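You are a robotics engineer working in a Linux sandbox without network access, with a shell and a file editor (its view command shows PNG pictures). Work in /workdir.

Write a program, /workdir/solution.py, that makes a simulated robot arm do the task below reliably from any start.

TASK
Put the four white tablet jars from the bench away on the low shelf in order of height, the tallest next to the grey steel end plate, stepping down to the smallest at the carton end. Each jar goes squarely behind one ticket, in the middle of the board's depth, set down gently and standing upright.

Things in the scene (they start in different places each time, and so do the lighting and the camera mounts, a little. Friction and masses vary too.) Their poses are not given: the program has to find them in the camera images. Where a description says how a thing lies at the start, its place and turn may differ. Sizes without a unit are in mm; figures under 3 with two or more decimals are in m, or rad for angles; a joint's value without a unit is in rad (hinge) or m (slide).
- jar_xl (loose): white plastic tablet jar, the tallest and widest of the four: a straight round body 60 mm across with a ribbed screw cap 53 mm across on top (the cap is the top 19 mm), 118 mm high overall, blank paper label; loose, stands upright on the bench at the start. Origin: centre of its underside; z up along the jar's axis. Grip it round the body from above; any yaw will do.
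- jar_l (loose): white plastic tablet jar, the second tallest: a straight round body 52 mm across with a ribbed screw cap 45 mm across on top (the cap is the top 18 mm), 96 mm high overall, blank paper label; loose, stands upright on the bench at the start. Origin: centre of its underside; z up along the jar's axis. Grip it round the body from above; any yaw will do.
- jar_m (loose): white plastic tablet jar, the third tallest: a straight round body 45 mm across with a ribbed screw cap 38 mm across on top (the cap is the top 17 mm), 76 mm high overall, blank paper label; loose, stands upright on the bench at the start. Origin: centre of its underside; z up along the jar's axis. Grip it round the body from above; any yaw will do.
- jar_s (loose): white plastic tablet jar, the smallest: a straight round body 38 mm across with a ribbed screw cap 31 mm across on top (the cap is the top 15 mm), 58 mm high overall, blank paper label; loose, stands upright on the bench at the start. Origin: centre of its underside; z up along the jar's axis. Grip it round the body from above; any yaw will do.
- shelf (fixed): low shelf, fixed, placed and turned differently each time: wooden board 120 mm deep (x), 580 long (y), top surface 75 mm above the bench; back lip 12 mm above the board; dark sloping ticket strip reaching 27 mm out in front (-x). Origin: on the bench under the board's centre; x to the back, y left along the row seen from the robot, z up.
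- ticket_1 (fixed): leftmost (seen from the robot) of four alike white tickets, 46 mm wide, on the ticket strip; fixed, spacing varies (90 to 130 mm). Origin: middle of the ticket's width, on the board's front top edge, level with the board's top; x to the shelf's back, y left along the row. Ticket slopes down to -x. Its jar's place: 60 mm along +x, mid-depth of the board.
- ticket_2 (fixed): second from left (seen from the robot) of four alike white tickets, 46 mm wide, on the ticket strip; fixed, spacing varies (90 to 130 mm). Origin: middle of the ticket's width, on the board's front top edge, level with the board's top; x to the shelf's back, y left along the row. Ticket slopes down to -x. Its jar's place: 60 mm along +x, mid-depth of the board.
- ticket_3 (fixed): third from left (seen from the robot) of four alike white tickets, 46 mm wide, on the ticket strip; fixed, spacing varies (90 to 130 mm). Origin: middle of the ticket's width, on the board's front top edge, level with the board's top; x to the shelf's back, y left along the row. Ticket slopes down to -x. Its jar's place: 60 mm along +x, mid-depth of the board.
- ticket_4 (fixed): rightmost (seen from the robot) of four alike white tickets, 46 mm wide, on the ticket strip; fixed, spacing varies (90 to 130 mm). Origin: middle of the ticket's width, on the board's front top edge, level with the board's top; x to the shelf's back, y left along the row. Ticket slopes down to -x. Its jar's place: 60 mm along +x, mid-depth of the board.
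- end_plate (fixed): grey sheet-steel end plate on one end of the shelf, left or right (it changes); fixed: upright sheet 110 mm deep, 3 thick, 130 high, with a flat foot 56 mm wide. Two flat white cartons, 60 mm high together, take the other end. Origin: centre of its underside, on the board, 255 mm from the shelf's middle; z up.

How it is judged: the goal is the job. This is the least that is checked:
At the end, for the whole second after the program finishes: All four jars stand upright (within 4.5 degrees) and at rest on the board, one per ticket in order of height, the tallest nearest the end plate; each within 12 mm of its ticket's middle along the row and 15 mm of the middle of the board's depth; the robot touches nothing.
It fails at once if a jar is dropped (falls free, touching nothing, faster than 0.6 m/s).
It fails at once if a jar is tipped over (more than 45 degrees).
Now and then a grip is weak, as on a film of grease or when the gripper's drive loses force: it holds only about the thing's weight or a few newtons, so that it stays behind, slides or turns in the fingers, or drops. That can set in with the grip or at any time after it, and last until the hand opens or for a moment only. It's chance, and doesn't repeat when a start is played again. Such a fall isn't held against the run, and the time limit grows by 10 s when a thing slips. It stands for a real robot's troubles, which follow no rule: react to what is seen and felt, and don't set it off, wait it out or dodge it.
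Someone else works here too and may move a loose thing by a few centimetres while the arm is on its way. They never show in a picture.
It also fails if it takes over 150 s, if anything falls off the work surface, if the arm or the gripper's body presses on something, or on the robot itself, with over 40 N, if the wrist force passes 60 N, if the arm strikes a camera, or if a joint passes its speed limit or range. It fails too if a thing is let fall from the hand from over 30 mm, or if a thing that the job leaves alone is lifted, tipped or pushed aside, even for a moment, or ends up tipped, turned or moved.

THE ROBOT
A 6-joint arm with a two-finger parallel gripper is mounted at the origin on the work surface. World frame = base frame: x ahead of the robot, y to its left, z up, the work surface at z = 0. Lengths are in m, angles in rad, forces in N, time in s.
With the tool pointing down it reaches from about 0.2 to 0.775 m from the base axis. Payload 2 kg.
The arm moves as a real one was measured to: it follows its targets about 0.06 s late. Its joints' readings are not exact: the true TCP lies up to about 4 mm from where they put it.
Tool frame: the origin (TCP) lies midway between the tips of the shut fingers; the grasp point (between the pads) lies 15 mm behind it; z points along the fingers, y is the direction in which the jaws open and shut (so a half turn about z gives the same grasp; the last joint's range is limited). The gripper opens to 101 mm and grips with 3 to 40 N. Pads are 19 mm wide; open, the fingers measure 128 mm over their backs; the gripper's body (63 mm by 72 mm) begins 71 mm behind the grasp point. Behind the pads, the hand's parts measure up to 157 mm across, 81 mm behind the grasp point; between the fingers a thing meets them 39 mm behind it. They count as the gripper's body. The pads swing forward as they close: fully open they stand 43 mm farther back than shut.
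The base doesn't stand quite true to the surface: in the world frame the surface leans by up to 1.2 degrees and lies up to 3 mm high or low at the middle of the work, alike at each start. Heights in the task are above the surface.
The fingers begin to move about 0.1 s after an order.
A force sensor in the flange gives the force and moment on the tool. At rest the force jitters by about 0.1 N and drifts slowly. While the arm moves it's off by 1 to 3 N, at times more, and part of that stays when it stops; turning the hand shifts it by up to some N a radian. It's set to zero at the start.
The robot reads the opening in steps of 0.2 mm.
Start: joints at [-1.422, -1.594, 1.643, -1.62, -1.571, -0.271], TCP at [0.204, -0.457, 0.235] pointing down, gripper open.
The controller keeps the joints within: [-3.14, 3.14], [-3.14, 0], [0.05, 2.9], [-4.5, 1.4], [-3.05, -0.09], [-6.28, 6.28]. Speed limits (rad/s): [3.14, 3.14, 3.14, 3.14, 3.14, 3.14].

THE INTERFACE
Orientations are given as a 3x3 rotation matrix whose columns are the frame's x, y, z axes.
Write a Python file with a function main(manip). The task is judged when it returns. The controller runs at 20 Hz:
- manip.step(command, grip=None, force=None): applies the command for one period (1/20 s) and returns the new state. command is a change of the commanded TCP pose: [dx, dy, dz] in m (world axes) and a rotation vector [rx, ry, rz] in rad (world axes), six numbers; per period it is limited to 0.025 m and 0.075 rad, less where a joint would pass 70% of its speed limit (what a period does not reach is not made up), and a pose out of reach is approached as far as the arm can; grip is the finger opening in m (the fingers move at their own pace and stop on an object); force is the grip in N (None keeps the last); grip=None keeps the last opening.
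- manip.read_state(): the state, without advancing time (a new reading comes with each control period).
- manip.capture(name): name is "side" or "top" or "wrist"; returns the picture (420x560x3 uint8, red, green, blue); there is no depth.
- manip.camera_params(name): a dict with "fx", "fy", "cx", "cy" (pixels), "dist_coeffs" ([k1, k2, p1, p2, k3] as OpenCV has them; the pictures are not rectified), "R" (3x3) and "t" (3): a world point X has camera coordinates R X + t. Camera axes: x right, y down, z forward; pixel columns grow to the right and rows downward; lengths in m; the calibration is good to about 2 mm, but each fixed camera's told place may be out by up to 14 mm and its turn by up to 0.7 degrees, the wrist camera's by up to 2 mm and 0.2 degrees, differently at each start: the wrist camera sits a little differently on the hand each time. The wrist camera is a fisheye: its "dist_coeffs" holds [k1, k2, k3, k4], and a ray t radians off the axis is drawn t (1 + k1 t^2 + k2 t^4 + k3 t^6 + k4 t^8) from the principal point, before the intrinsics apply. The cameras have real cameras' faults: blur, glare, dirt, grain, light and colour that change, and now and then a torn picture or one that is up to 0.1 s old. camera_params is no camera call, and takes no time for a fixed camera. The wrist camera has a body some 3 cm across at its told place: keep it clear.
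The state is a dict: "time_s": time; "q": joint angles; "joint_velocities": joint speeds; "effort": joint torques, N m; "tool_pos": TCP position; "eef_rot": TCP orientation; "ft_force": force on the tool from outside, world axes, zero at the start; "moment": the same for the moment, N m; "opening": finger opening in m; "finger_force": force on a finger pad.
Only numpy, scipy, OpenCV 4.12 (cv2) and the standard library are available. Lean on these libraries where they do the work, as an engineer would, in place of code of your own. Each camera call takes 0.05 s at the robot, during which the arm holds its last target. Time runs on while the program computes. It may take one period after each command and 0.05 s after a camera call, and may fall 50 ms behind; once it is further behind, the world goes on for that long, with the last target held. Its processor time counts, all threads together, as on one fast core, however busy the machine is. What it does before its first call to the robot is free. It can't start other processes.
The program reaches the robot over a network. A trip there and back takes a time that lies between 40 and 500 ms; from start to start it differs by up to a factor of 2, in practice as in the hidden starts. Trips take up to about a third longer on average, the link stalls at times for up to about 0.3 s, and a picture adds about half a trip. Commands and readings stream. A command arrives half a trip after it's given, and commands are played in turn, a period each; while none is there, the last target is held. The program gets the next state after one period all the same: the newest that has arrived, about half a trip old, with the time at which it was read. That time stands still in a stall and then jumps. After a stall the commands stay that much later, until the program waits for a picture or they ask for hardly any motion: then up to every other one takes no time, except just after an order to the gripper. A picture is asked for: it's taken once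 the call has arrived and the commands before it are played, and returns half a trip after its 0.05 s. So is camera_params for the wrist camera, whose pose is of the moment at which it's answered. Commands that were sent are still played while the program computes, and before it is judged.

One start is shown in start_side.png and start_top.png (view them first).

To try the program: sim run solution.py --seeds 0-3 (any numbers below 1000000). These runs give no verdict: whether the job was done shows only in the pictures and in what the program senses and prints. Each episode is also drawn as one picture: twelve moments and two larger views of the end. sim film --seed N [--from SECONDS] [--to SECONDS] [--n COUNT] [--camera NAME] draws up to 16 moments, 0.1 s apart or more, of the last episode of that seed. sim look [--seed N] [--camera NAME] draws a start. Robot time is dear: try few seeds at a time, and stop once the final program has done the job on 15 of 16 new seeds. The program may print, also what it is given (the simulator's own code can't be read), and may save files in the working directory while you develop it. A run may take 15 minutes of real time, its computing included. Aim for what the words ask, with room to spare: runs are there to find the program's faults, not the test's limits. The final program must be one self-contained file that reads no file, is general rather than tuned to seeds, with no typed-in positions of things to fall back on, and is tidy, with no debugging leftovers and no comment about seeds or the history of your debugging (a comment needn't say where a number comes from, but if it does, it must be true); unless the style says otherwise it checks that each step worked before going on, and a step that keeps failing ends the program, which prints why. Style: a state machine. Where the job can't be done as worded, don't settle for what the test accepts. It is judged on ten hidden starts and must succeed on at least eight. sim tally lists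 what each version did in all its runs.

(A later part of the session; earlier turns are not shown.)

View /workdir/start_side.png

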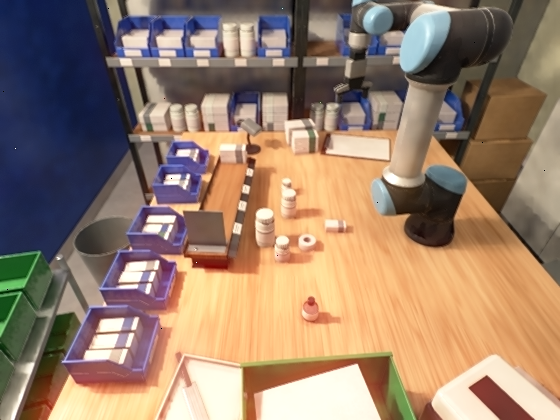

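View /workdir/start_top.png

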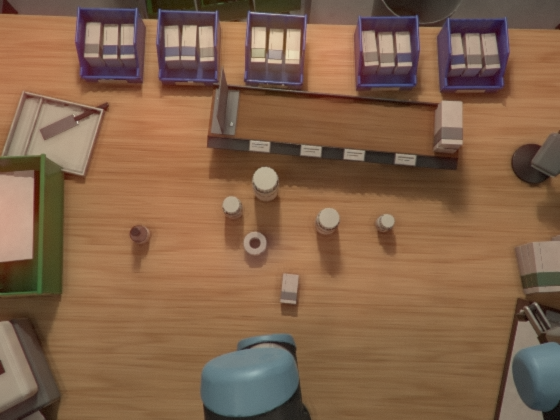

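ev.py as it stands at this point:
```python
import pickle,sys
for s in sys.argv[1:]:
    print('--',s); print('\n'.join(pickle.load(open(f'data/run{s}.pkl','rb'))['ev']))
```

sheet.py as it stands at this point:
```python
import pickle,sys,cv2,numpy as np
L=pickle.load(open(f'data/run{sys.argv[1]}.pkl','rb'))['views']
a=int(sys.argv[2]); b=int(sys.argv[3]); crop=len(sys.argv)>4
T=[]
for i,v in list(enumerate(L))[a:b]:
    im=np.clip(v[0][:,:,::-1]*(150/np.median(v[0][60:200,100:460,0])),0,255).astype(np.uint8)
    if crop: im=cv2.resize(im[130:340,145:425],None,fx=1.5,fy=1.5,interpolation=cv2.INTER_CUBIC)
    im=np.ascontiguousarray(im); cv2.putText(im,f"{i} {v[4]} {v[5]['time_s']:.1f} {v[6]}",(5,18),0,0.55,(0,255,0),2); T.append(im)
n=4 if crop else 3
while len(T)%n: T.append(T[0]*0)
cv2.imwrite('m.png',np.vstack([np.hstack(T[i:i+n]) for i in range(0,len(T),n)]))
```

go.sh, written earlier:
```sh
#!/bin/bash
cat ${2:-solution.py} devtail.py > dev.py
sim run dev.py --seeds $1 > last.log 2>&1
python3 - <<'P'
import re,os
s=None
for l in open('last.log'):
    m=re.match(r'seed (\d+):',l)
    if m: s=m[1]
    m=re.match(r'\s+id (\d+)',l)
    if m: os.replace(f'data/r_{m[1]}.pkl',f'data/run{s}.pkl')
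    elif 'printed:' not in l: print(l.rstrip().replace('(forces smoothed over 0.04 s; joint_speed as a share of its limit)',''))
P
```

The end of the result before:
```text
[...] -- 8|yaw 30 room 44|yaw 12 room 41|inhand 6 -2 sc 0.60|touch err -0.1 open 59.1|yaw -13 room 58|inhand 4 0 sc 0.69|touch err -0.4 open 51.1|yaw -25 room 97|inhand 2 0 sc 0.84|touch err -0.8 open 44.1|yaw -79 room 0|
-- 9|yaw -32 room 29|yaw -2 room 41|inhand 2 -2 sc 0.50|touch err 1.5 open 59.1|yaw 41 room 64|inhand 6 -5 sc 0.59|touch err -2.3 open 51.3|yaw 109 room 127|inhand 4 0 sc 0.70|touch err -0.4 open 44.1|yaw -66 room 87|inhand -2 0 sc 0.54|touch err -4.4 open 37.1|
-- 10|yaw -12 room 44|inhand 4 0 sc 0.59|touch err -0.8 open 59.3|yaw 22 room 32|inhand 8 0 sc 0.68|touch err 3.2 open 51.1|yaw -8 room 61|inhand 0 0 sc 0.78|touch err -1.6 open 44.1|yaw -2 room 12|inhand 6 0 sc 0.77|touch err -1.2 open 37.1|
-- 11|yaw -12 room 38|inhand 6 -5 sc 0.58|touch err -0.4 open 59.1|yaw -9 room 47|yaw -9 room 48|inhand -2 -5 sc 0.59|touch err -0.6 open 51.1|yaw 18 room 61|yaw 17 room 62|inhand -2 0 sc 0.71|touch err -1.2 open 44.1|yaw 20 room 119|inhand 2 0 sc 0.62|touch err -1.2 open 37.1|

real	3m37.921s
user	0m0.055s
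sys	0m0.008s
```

```bash
cd /workdir; python3 ev.py 8 | tail -5; python3 ev.py 8 | head -1; python3 sheet.py 8 24 40; python3 - <<'E'
import pickle,numpy as np
np.set_printoptions(precision=4,suppress=True,linewidth=160)
R=pickle.load(open('data/run8.pkl','rb')); print(R['ev'][0])
for t in R['trace'][-12:]: print(t[0],np.array(t[1:13]))
R=pickle.load(open('data/run11.pkl','rb'))
for t in R['trace']:
    if 35.8<t[1]<37.2 or 63<t[1]<64.3: print(t[0],np.array(t[1:13]))
E
```

View /workdir/pics/film_27_8.png

View /workdir/m.png

```text
touch err -0.8 open 44.1
70.3 release jar_m [559.6  -1.6  73.7] d=[ 0.2 -1.2  0. ] sc=0.90
73.8 plan_grip jar_s [451.7  46.2  -1. ] d=[-0.8 -0.3  0. ] sc=0.94
yaw -79 room 0
77.5 aim jar_s [455.   47.5  -0.5] d=[3.2 1.3 0. ] sc=0.84
-- 8
shelf [ 0.5022063  -0.05308142] 0.056 tk 0.73 lead -0.75 [[-12.5, -156.5], [-12.2, -57.5], [-11.9, 49.5], [-11.5, 164.5]] slope [-0.00201754  0.01340007] z -0.0011
descend [77.6833  0.4524  0.0465  0.0675  0.455   0.0475  0.0675 -1.1168  1.2584  0.1137  0.0599  0.    ]
descend [77.725   0.4535  0.0469  0.0675  0.455   0.0475  0.0675 -0.8259  1.4307 -0.781   0.0599  0.    ]
descend [77.7833  0.4547  0.0474  0.0676  0.455   0.0475  0.0675 -0.7021  1.0585 -0.2935  0.0599  0.    ]
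descend [77.8333  0.455   0.0475  0.0675  0.455   0.0475  0.0675 -1.2888  0.7839  0.1837  0.0599  0.    ]
descend [77.8833  0.455   0.0475  0.0675  0.455   0.0475  0.0675 -1.297   0.6757 -0.146   0.0599  0.    ]
descend [77.9333  0.455   0.0475  0.0675  0.455   0.0475  0.0675 -1.2758  1.1501 -0.1295  0.0599  0.    ]
descend [77.9833  0.455   0.0475  0.0675  0.455   0.0475  0.0675 -1.2041  0.7327  0.325   0.0599  0.    ]
descend [78.0333  0.455   0.0475  0.0675  0.455   0.0475  0.065  -0.9705  0.9117 -0.1374  0.0599  0.    ]
descend [78.0833  0.455   0.0475  0.0675  0.455   0.0475  0.0625 -1.0537  1.064  -0.2625  0.0599  0.    ]
descend [78.1333  0.4551  0.0475  0.0673  0.455   0.0475  0.06   -0.96    0.4825  0.9184  0.0599  0.    ]
descend [78.1833  0.4551  0.0475  0.0656  0.455   0.0475  0.0575 -1.6896  0.9449 -0.2235  0.0599  0.    ]
descend [78.2333  0.4551  0.0475  0.0631  0.455   0.0475  0.055  -0.7527  0.6215 -0.1605  0.0599  0.    ]
grip [35.8167  0.4537 -0.1146  0.0396  0.4535 -0.1145  0.0392  1.7494  0.6103  5.7826  0.0513 23.6117]
grip [35.8667  0.4537 -0.1146  0.0395  0.4535 -0.1145  0.0392  1.6234  0.5715  5.3537  0.0513 23.6127]
grip [35.9167  0.4538 -0.1146  0.0396  0.4535 -0.1145  0.0392  1.7817  0.6779  5.7994  0.0513 23.6121]
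grip [35.9667  0.4537 -0.1146  0.0396  0.4535 -0.1145  0.0392  1.6865  0.6112  5.6371  0.0513 23.6121]
grip [36.0167  0.4538 -0.1146  0.0396  0.4535 -0.1145  0.0392  1.9692  0.6846  5.6052  0.0513 23.6121]
lift [36.2917  0.4536 -0.1145  0.0394  0.4535 -0.1145  0.04    2.2274  1.027   1.2847  0.0515 11.1286]
lift [36.3333  0.4536 -0.1145  0.0393  0.4535 -0.1145  0.0424  2.4058  0.7578  1.1231  0.0517  9.5009]
lift [36.3917  0.4535 -0.1145  0.0394  0.4535 -0.1145  0.0462  2.3681  0.8338 -0.1374  0.0517  9.1047]
lift [36.4417  0.4534 -0.1144  0.0399  0.4535 -0.1145  0.0514  1.9138  0.4908 -1.5294  0.0517  8.791 ]
lift [36.4833  0.4533 -0.1144  0.0414  0.4535 -0.1145  0.0578  1.8003  0.3155 -1.2295  0.0517  8.3623]
lift [36.5417  0.4532 -0.1144  0.0452  0.4535 -0.1145  0.0653  2.3812  0.247  -1.7502  0.0517  7.9463]
lift [36.5917  0.4532 -0.1144  0.0501  0.4535 -0.1145  0.0737  2.0019  0.5181 -0.8746  0.0515  8.8839]
lift [36.6417  0.4533 -0.1144  0.0562  0.4535 -0.1145  0.0826  2.5272  0.4957 -2.0626  0.0513  9.0431]
lift [36.6917  0.4533 -0.1144  0.0635  0.4535 -0.1145  0.092   2.2038 -0.7361 -1.276   0.0506  8.293 ]
lift [36.7417  0.4534 -0.1144  0.0716  0.4535 -0.1145  0.1015  2.2825  0.7092 -1.027   0.0443 11.9069]
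lift [36.7833  0.4534 -0.1145  0.079   0.4535 -0.1145  0.1109  2.6261  0.1523 -1.2744  0.0443  8.1246]
lift [36.8417  0.4534 -0.1145  0.0898  0.4535 -0.1145  0.1198  1.8775 -0.6161 -0.9505  0.0414  0.    ]
lift [36.8917  0.4535 -0.1145  0.0993  0.4535 -0.1145  0.1282  1.6193 -0.1071 -1.0606  0.0371  0.    ]
recover [36.9417  0.4535 -0.1145  0.1087  0.4535 -0.1145  0.1282  1.3794  0.4978 -0.1983  0.0369  0.    ]
recover [36.9917  0.4536 -0.1145  0.1178  0.4535 -0.1145  0.1282  1.1475 -0.3101 -1.0969  0.0369  0.    ]
recover [37.0417  0.4538 -0.1147  0.1258  0.4535 -0.1145  0.1282  2.0358  1.0396  2.0398  0.0369  0.    ]
recover [37.0833  0.4541 -0.1148  0.1285  0.4535 -0.1145  0.1282  2.3984  0.7138  1.4614  0.0369  0.    ]
recover [37.1417  0.4538 -0.1147  0.1287  0.4535 -0.1145  0.1282  1.8347  0.1003 -0.4495  0.0369  0.    ]
recover [37.1917  0.4536 -0.1145  0.1284  0.4535 -0.1145  0.1282  1.896   0.4608 -0.1719  0.0369  0.    ]
lift [63.2333  0.4785  0.3045  0.0267  0.4785  0.3045  0.0274  3.1534  2.096   0.4174  0.0449  1.555 ]
lift [63.2833  0.4785  0.3045  0.0266  0.4785  0.3045  0.0298  2.8574  1.6157  0.1855  0.0449  1.5542]
lift [63.325   0.4785  0.3045  0.0267  0.4785  0.3045  0.0336  3.2336  2.108  -0.338   0.0449  1.5352]
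lift [63.375   0.4784  0.3045  0.0271  0.4785  0.3045  0.0388  3.3025  1.8183 -0.8448  0.0449  1.4538]
lift [63.4333  0.4783  0.3044  0.0292  0.4785  0.3045  0.0452  2.8149  1.8183 -0.6089  0.0449  1.3706]
lift [63.475   0.4783  0.3044  0.0319  0.4785  0.3045  0.0527  2.3356  1.9154 -1.2381  0.0449  1.4828]
lift [63.5333  0.4783  0.3044  0.0375  0.4785  0.3045  0.0611  2.6997  2.1041 -0.7748  0.0449  1.5384]
lift [63.5833  0.4783  0.3044  0.0436  0.4785  0.3045  0.07    2.7557  1.3791 -0.8921  0.0447  1.5432]
lift [63.6     0.4783  0.3044  0.0459  0.4785  0.3045  0.0794  3.1213  1.6504 -0.7323  0.0447  1.5344]
lift [63.6     0.4783  0.3044  0.0459  0.4785  0.3045  0.0889  3.1213  1.6504 -0.7323  0.0447  1.5344]
lift [63.6     0.4783  0.3044  0.0459  0.4785  0.3045  0.0983  3.1213  1.6504 -0.7323  0.0447  1.5344]
lift [63.7833  0.4792  0.3047  0.0706  0.4785  0.3045  0.1073  2.7519  1.855   1.438   0.0376  1.6951]
lift [63.8333  0.4788  0.3046  0.0706  0.4785  0.3045  0.1156  2.3446  1.7281  0.7027  0.0376  1.6905]
lift [63.875   0.4785  0.3045  0.0707  0.4785  0.3045  0.1231  2.5729  1.5208 -2.9415  0.0378  1.6516]
lift [63.9333  0.4778  0.3042  0.0768  0.4785  0.3045  0.1295  2.7661  0.8086 -1.3863  0.0359  0.    ]
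lift [63.975   0.4781  0.3043  0.0846  0.4785  0.3045  0.1347  2.421   1.2742  0.3658  0.0304  0.    ]
recover [64.0333  0.4785  0.3045  0.0959  0.4785  0.3045  0.1347  2.2075  2.2582 -0.7254  0.03    0.    ]
recover [64.0833  0.4785  0.3045  0.1052  0.4785  0.3045  0.1347  3.0402  1.8967  0.2953  0.03    0.    ]
recover [64.125   0.4786  0.3045  0.1124  0.4785  0.3045  0.1347  3.1817  2.0209  0.458   0.03    0.    ]
recover [64.1833  0.4786  0.3046  0.1215  0.4785  0.3045  0.1347  4.3216  1.689   2.2558  0.03    0.    ]
recover [64.2333  0.4787  0.3046  0.1282  0.4785  0.3045  0.1347  2.6155  1.265   0.3528  0.03    0.    ]
recover [64.2833  0.4788  0.3046  0.1334  0.4785  0.3045  0.1347  2.6182  1.4699  2.7477  0.03    0.    ]
```

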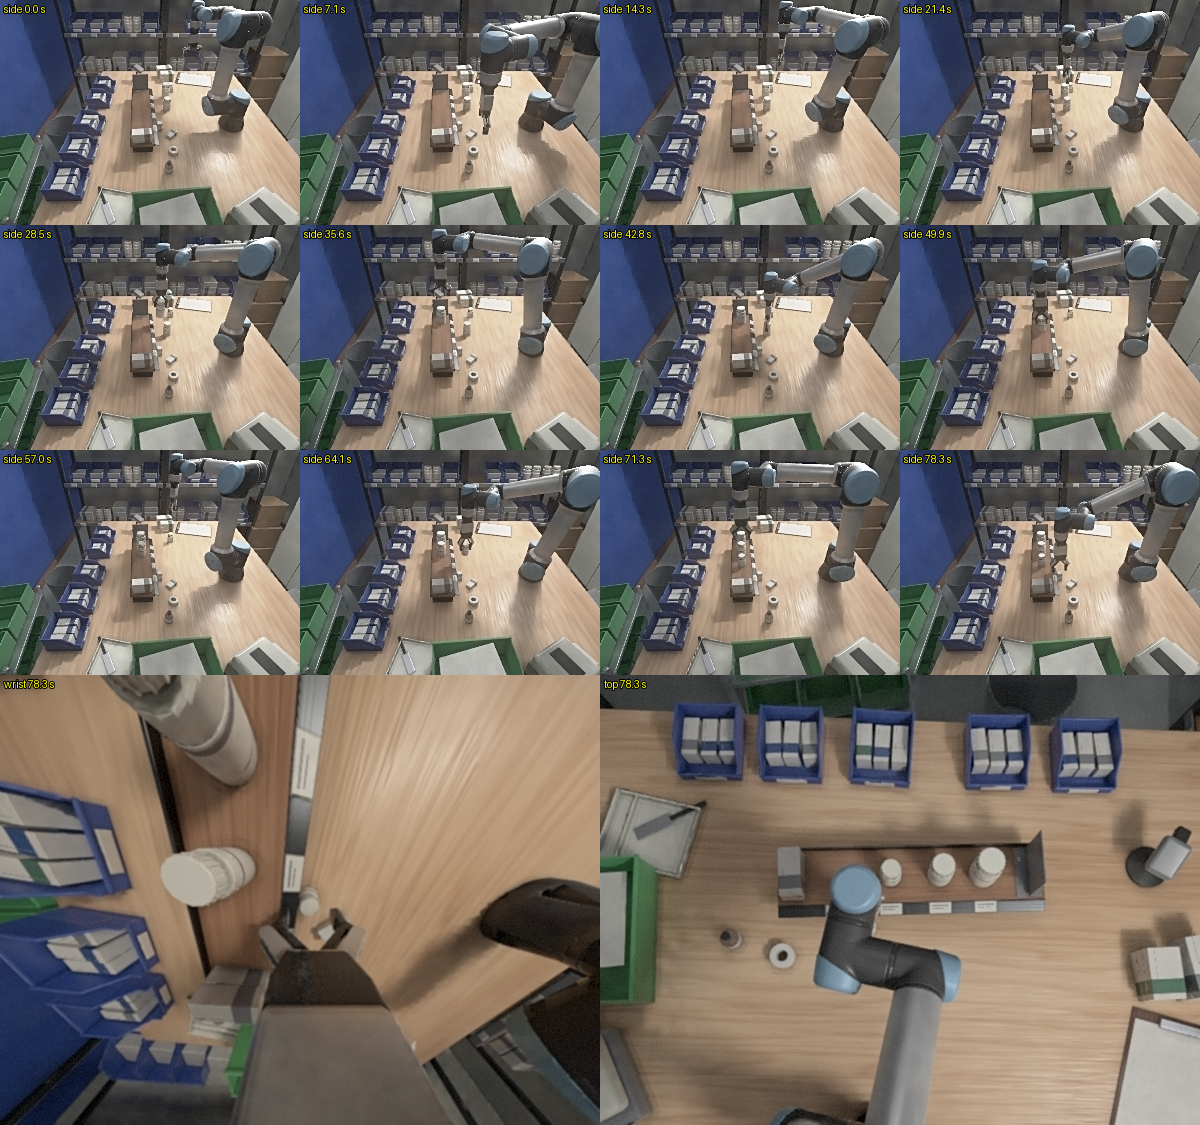

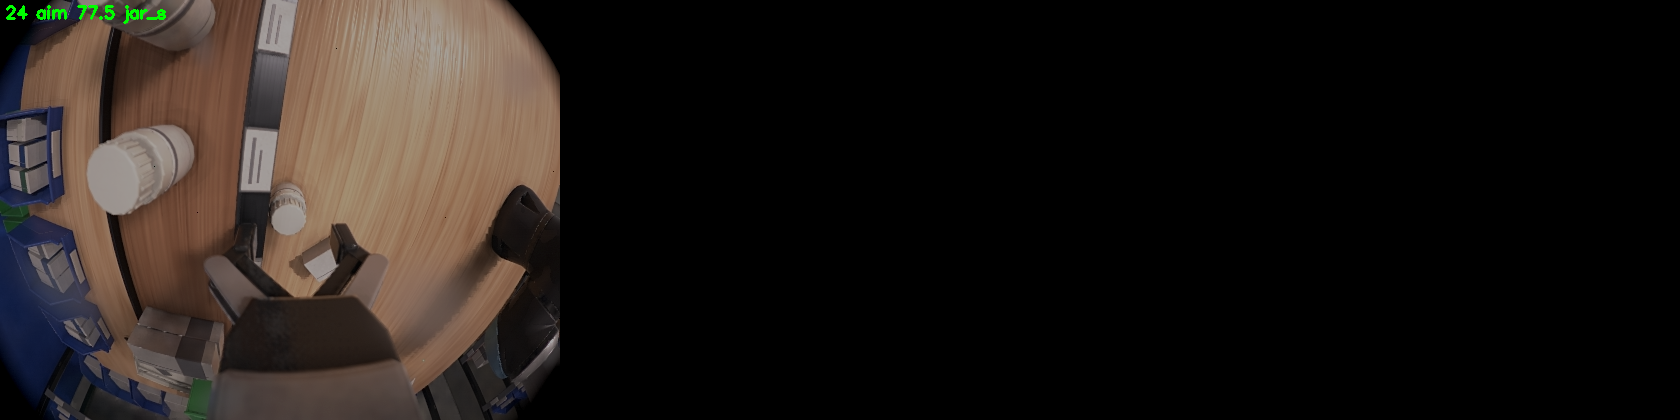

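```bash
cd /workdir; for s in $(seq 13 52); do sim look --seed $s --camera top >/dev/null; done; python3 -c "
import cv2,numpy as np
im=[cv2.imread(f'pics/look_{i}.png')[80:330,80:500] for i in range(13,53)]
im=[np.clip(a*(130/np.median(a[...,1])),0,255).astype(np.uint8) for a in im]
for i,a in enumerate(im): cv2.putText(a,str(i+13),(5,245),0,.7,(255,0,0),2)
for k in (0,20): cv2.imwrite(f'm{k}.png',np.vstack([np.hstack(im[k+i:k+i+4]) for i in range(0,20,4)]))"
```

View /workdir/m0.png

View /workdir/m20.png

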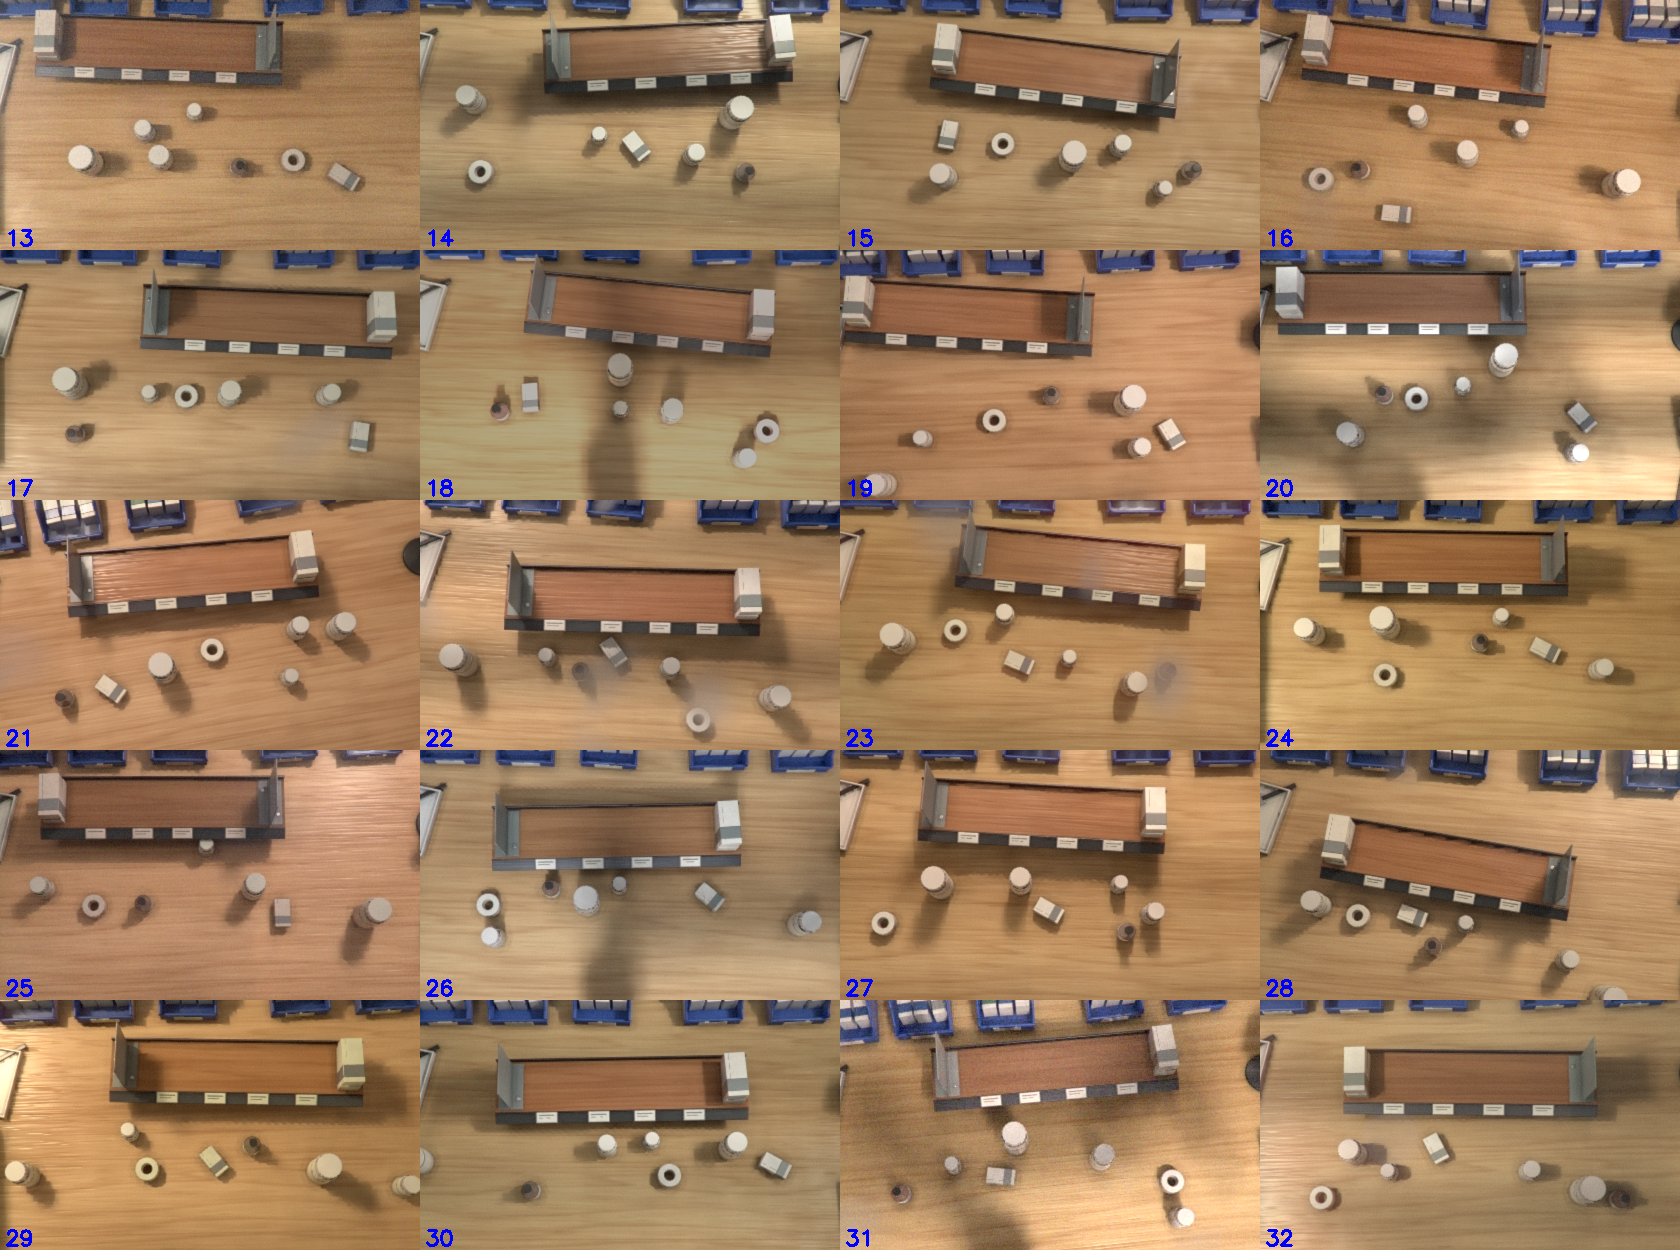

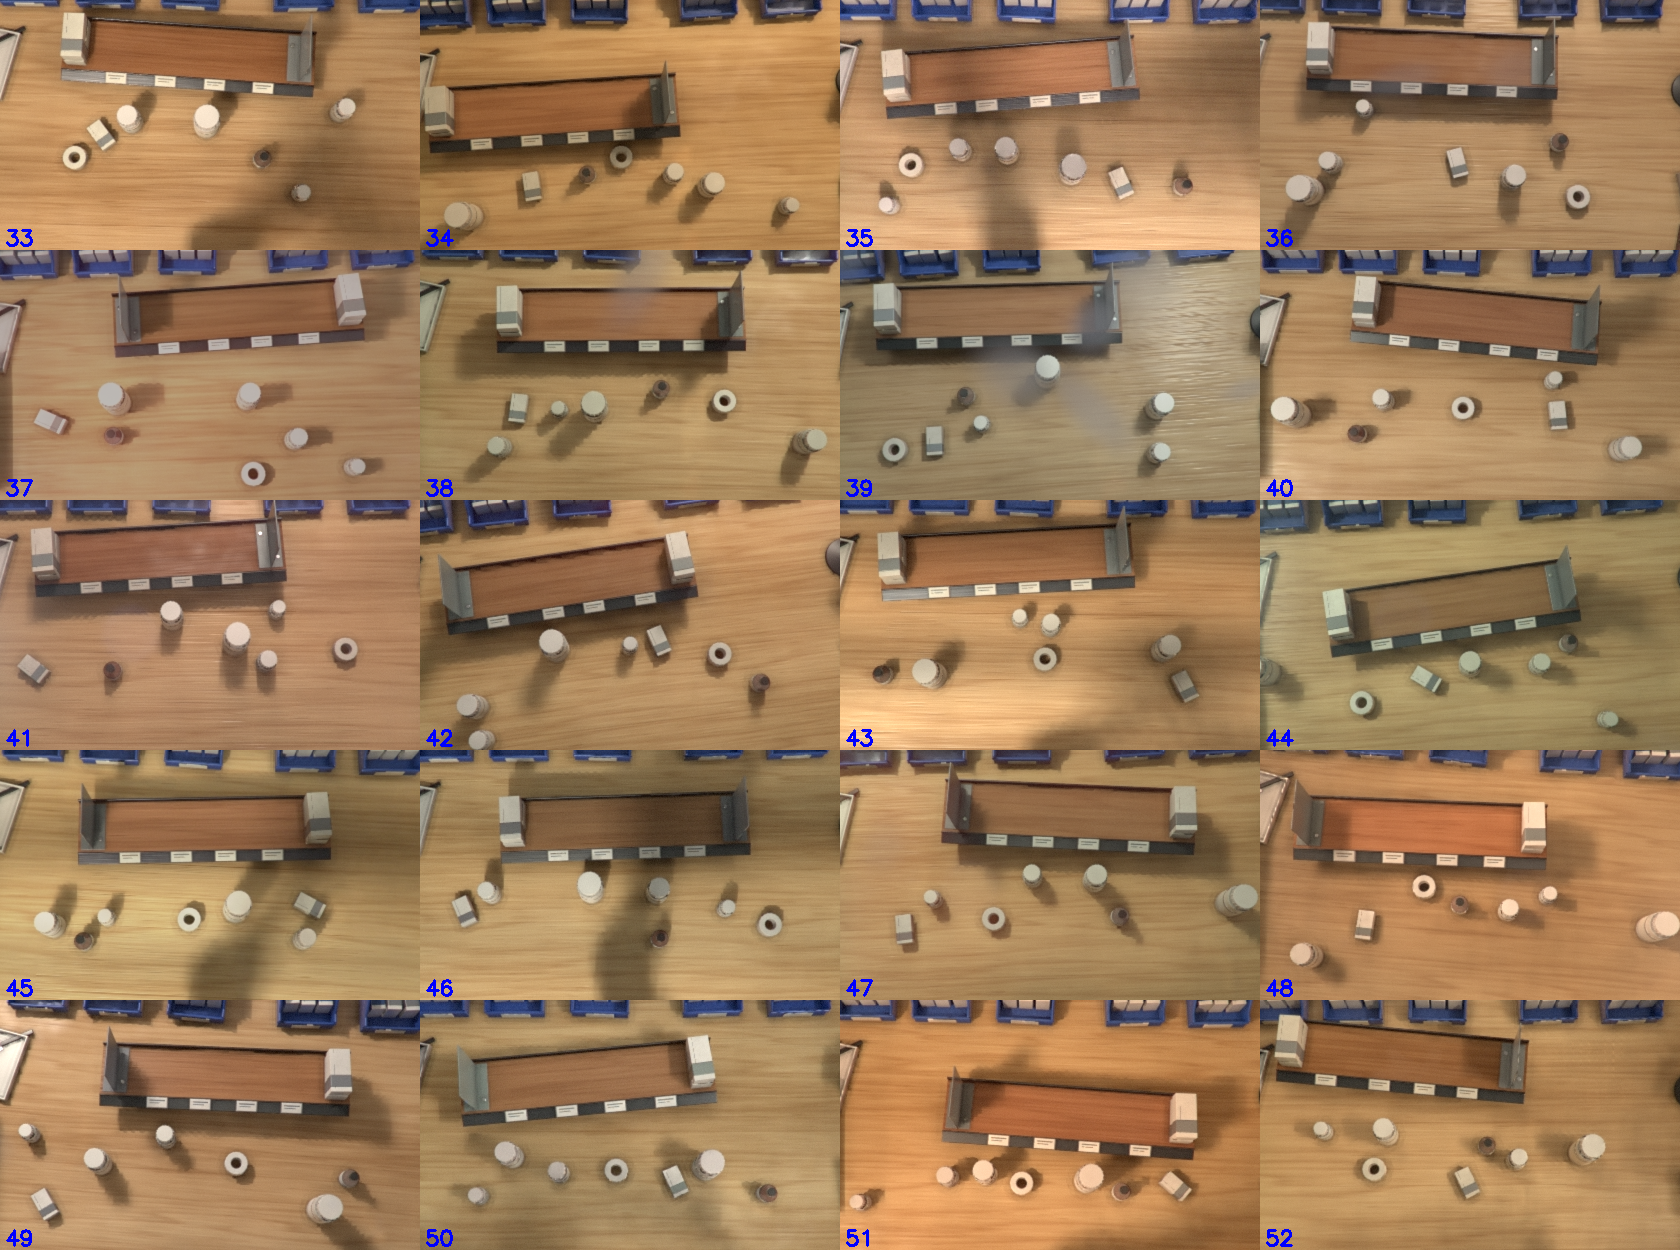

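```bash
cd /workdir; cp solution.py v1.py; cat solution.py > tip.py; cat >> tip.py <<'E'

def _carry(self):
    arm=self.arm; k=self.kind
    spot=np.array([0.30,0.0]); arm.move(at_height(spot,arm.position[2]),pointing_down(0.5))
    R=Rotation.from_rotvec(arm.rotation[:,1]*np.radians(50)).as_matrix()@arm.rotation
    arm.move(arm.position,R)
    arm.lower(0.0,0.012,3,arm.force()); arm.set_jaws(0.1); arm.wait(10)
    arm.move(arm.position-R[:,2]*0.06); arm.rise(0.25)
    for d in ((0.05,0),(0.1,0.12),(0.1,-0.12)): self.view_from(spot+d,0)
    raise GiveUp('test')
Job.carry=_carry
E
./go.sh 4 tip.py; cp data/run4.pkl data/runtip.pkl; python3 sheet.py 4 9 12
```

View /workdir/m.png

```text
seed 4: stopped at 24.47 s: the arm or the gripper's body pressed on something with over 40 N (gripper body on jar_xl_c1) (24.47 s, 0.96 s of it while the program computed)
  peaks : {'wrist_N': 18.69, 'joint_speed': 0.7}
      11.4 s  the end plate is on the right
seed 4 drawn, picture: /workdir/pics/film_28_4.png
1 run
Traceback (most recent call last):
  File "/workdir/sheet.py", line 11, in <module>
    cv2.imwrite('m.png',np.vstack([np.hstack(T[i:i+n]) for i in range(0,len(T),n)]))
                        ~~~~~~~~~^^^^^^^^^^^^^^^^^^^^^^^^^^^^^^^^^^^^^^^^^^^^^^^^^^
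ValueError: need at least one array to concatenate
```

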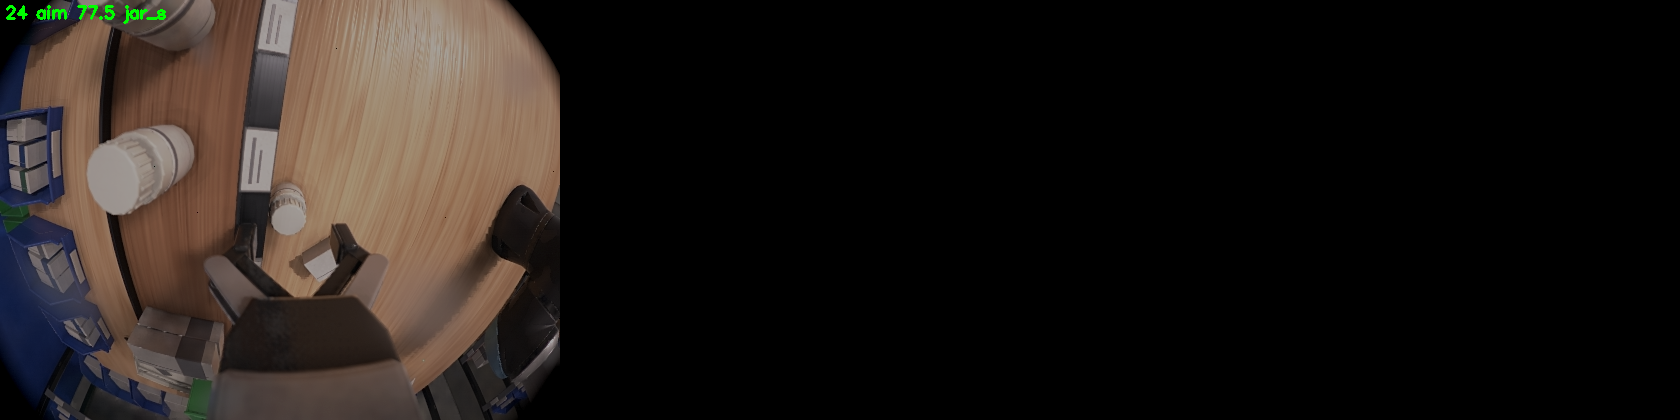

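```bash
cd /workdir; python3 - <<'E'
import pickle,numpy as np
np.set_printoptions(precision=4,suppress=True,linewidth=160)
R=pickle.load(open('data/run4.pkl','rb'))
for t in R['trace'][-130::6]+R['trace'][-6:]: print(t[0],np.array(t[1:13]))
E
sim film --seed 4 --from 19 --to 24.47 --n 12 --camera side
```

View /workdir/pics/film_28_4.png

```text
descend [17.7     0.5104 -0.2529  0.0521  0.5105 -0.253   0.0523  4.8524 -1.4022  0.2209  0.0821  0.    ]
grip [18.      0.5105 -0.253   0.0523  0.5105 -0.253   0.0523  4.7215 -1.5328  0.038   0.0749  0.    ]
grip [18.3083  0.5109 -0.2531  0.0529  0.5105 -0.253   0.0523  5.0312  0.0114  8.3336  0.0593 20.4822]
lift [18.8333  0.5106 -0.2529  0.0532  0.5105 -0.253   0.0643  4.7555 -1.807  -2.767   0.0593 22.7206]
lift [19.125   0.5103 -0.2528  0.083   0.5105 -0.253   0.1153  4.2772 -1.5495 -3.3488  0.0593 23.0045]
lift [19.4333  0.5105 -0.2529  0.1416  0.5105 -0.253   0.1662  3.7171 -1.454  -2.4634  0.0593 22.9989]
lift [19.7333  0.5106 -0.253   0.1769  0.5105 -0.253   0.1783  3.9955 -1.9952 -1.57    0.0593 22.9956]
carry [20.0417  0.5099 -0.2523  0.178   0.5038 -0.2449  0.1783  5.4975 -2.4522 -2.4665  0.0593 22.9955]
carry [20.3417  0.4905 -0.229   0.178   0.4709 -0.2054  0.1783  4.3655 -2.9428 -0.937   0.0593 22.9844]
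carry [20.6417  0.4469 -0.1766  0.1781  0.4194 -0.1435  0.1783  5.1147 -1.5987 -1.2347  0.0593 22.9885]
carry [20.9333  0.3931 -0.1119  0.1782  0.3639 -0.0768  0.1783  4.5409 -2.0005 -2.3443  0.0593 22.9998]
carry [21.2333  0.3413 -0.0496  0.1782  0.3201 -0.0242  0.1783  5.9343 -0.5919 -2.0294  0.0593 23.0065]
carry [21.5333  0.308  -0.0096  0.1782  0.3004 -0.0005  0.1783  5.7187 -0.711  -2.4892  0.0593 23.0154]
carry [21.8417  0.2999  0.0001  0.1782  0.3    -0.      0.1783  6.7684 -0.8825 -1.549   0.0593 23.0114]
carry [22.1417  0.2999  0.0002  0.1781  0.3    -0.      0.1783  7.3644 -0.9564 -1.9934  0.0593 23.0102]
carry [22.4417  0.2993  0.0006  0.178   0.3    -0.      0.1783  6.9008  0.0483 -2.0747  0.0593 22.9907]
carry [22.7333  0.2974  0.0004  0.1772  0.3    -0.      0.1783  5.4812 -1.3916 -0.7767  0.0593 23.0003]
carry [23.0333  0.2966 -0.0001  0.1766  0.3    -0.      0.1783  5.0786 -1.5615 -1.946   0.0593 23.0066]
carry [23.3333  0.2969  0.0002  0.1768  0.3    -0.      0.1783  5.2103 -1.7082 -1.6547  0.0593 23.0143]
carry [23.6333  0.2969  0.0003  0.1768  0.3    -0.      0.1783  4.9914 -1.8314 -1.9507  0.0593 23.0147]
carry [23.925   0.2969  0.0003  0.1768  0.3    -0.      0.1783  4.8999 -1.6598 -1.575   0.0593 23.0141]
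carry [24.225   0.2969  0.0003  0.1768  0.3    -0.      0.1783  4.7689 -1.7806 -1.5419  0.0593 23.0139]
carry [24.1333  0.2969  0.0003  0.1769  0.3    -0.      0.1783  4.9735 -1.9558 -1.9433  0.0593 23.0145]
carry [24.1833  0.2969  0.0003  0.1769  0.3    -0.      0.1783  4.8322 -1.7415 -1.7453  0.0593 23.0141]
carry [24.225   0.2969  0.0003  0.1768  0.3    -0.      0.1783  4.7689 -1.7806 -1.5419  0.0593 23.0139]
carry [24.2917  0.2969  0.0003  0.1768  0.2977  0.0002  0.1772  4.9144 -1.9857 -1.7551  0.0593 23.0138]
carry [24.3333  0.2969  0.0003  0.1769  0.2992  0.0001  0.1779  4.5607 -1.5281 -1.602   0.0593 23.014 ]
carry [24.3833  0.2969  0.0004  0.1769  0.3    -0.      0.1783  5.6183 -0.7538 -0.3845  0.0593 23.0156]
picture: /workdir/pics/part_0_4.png
```

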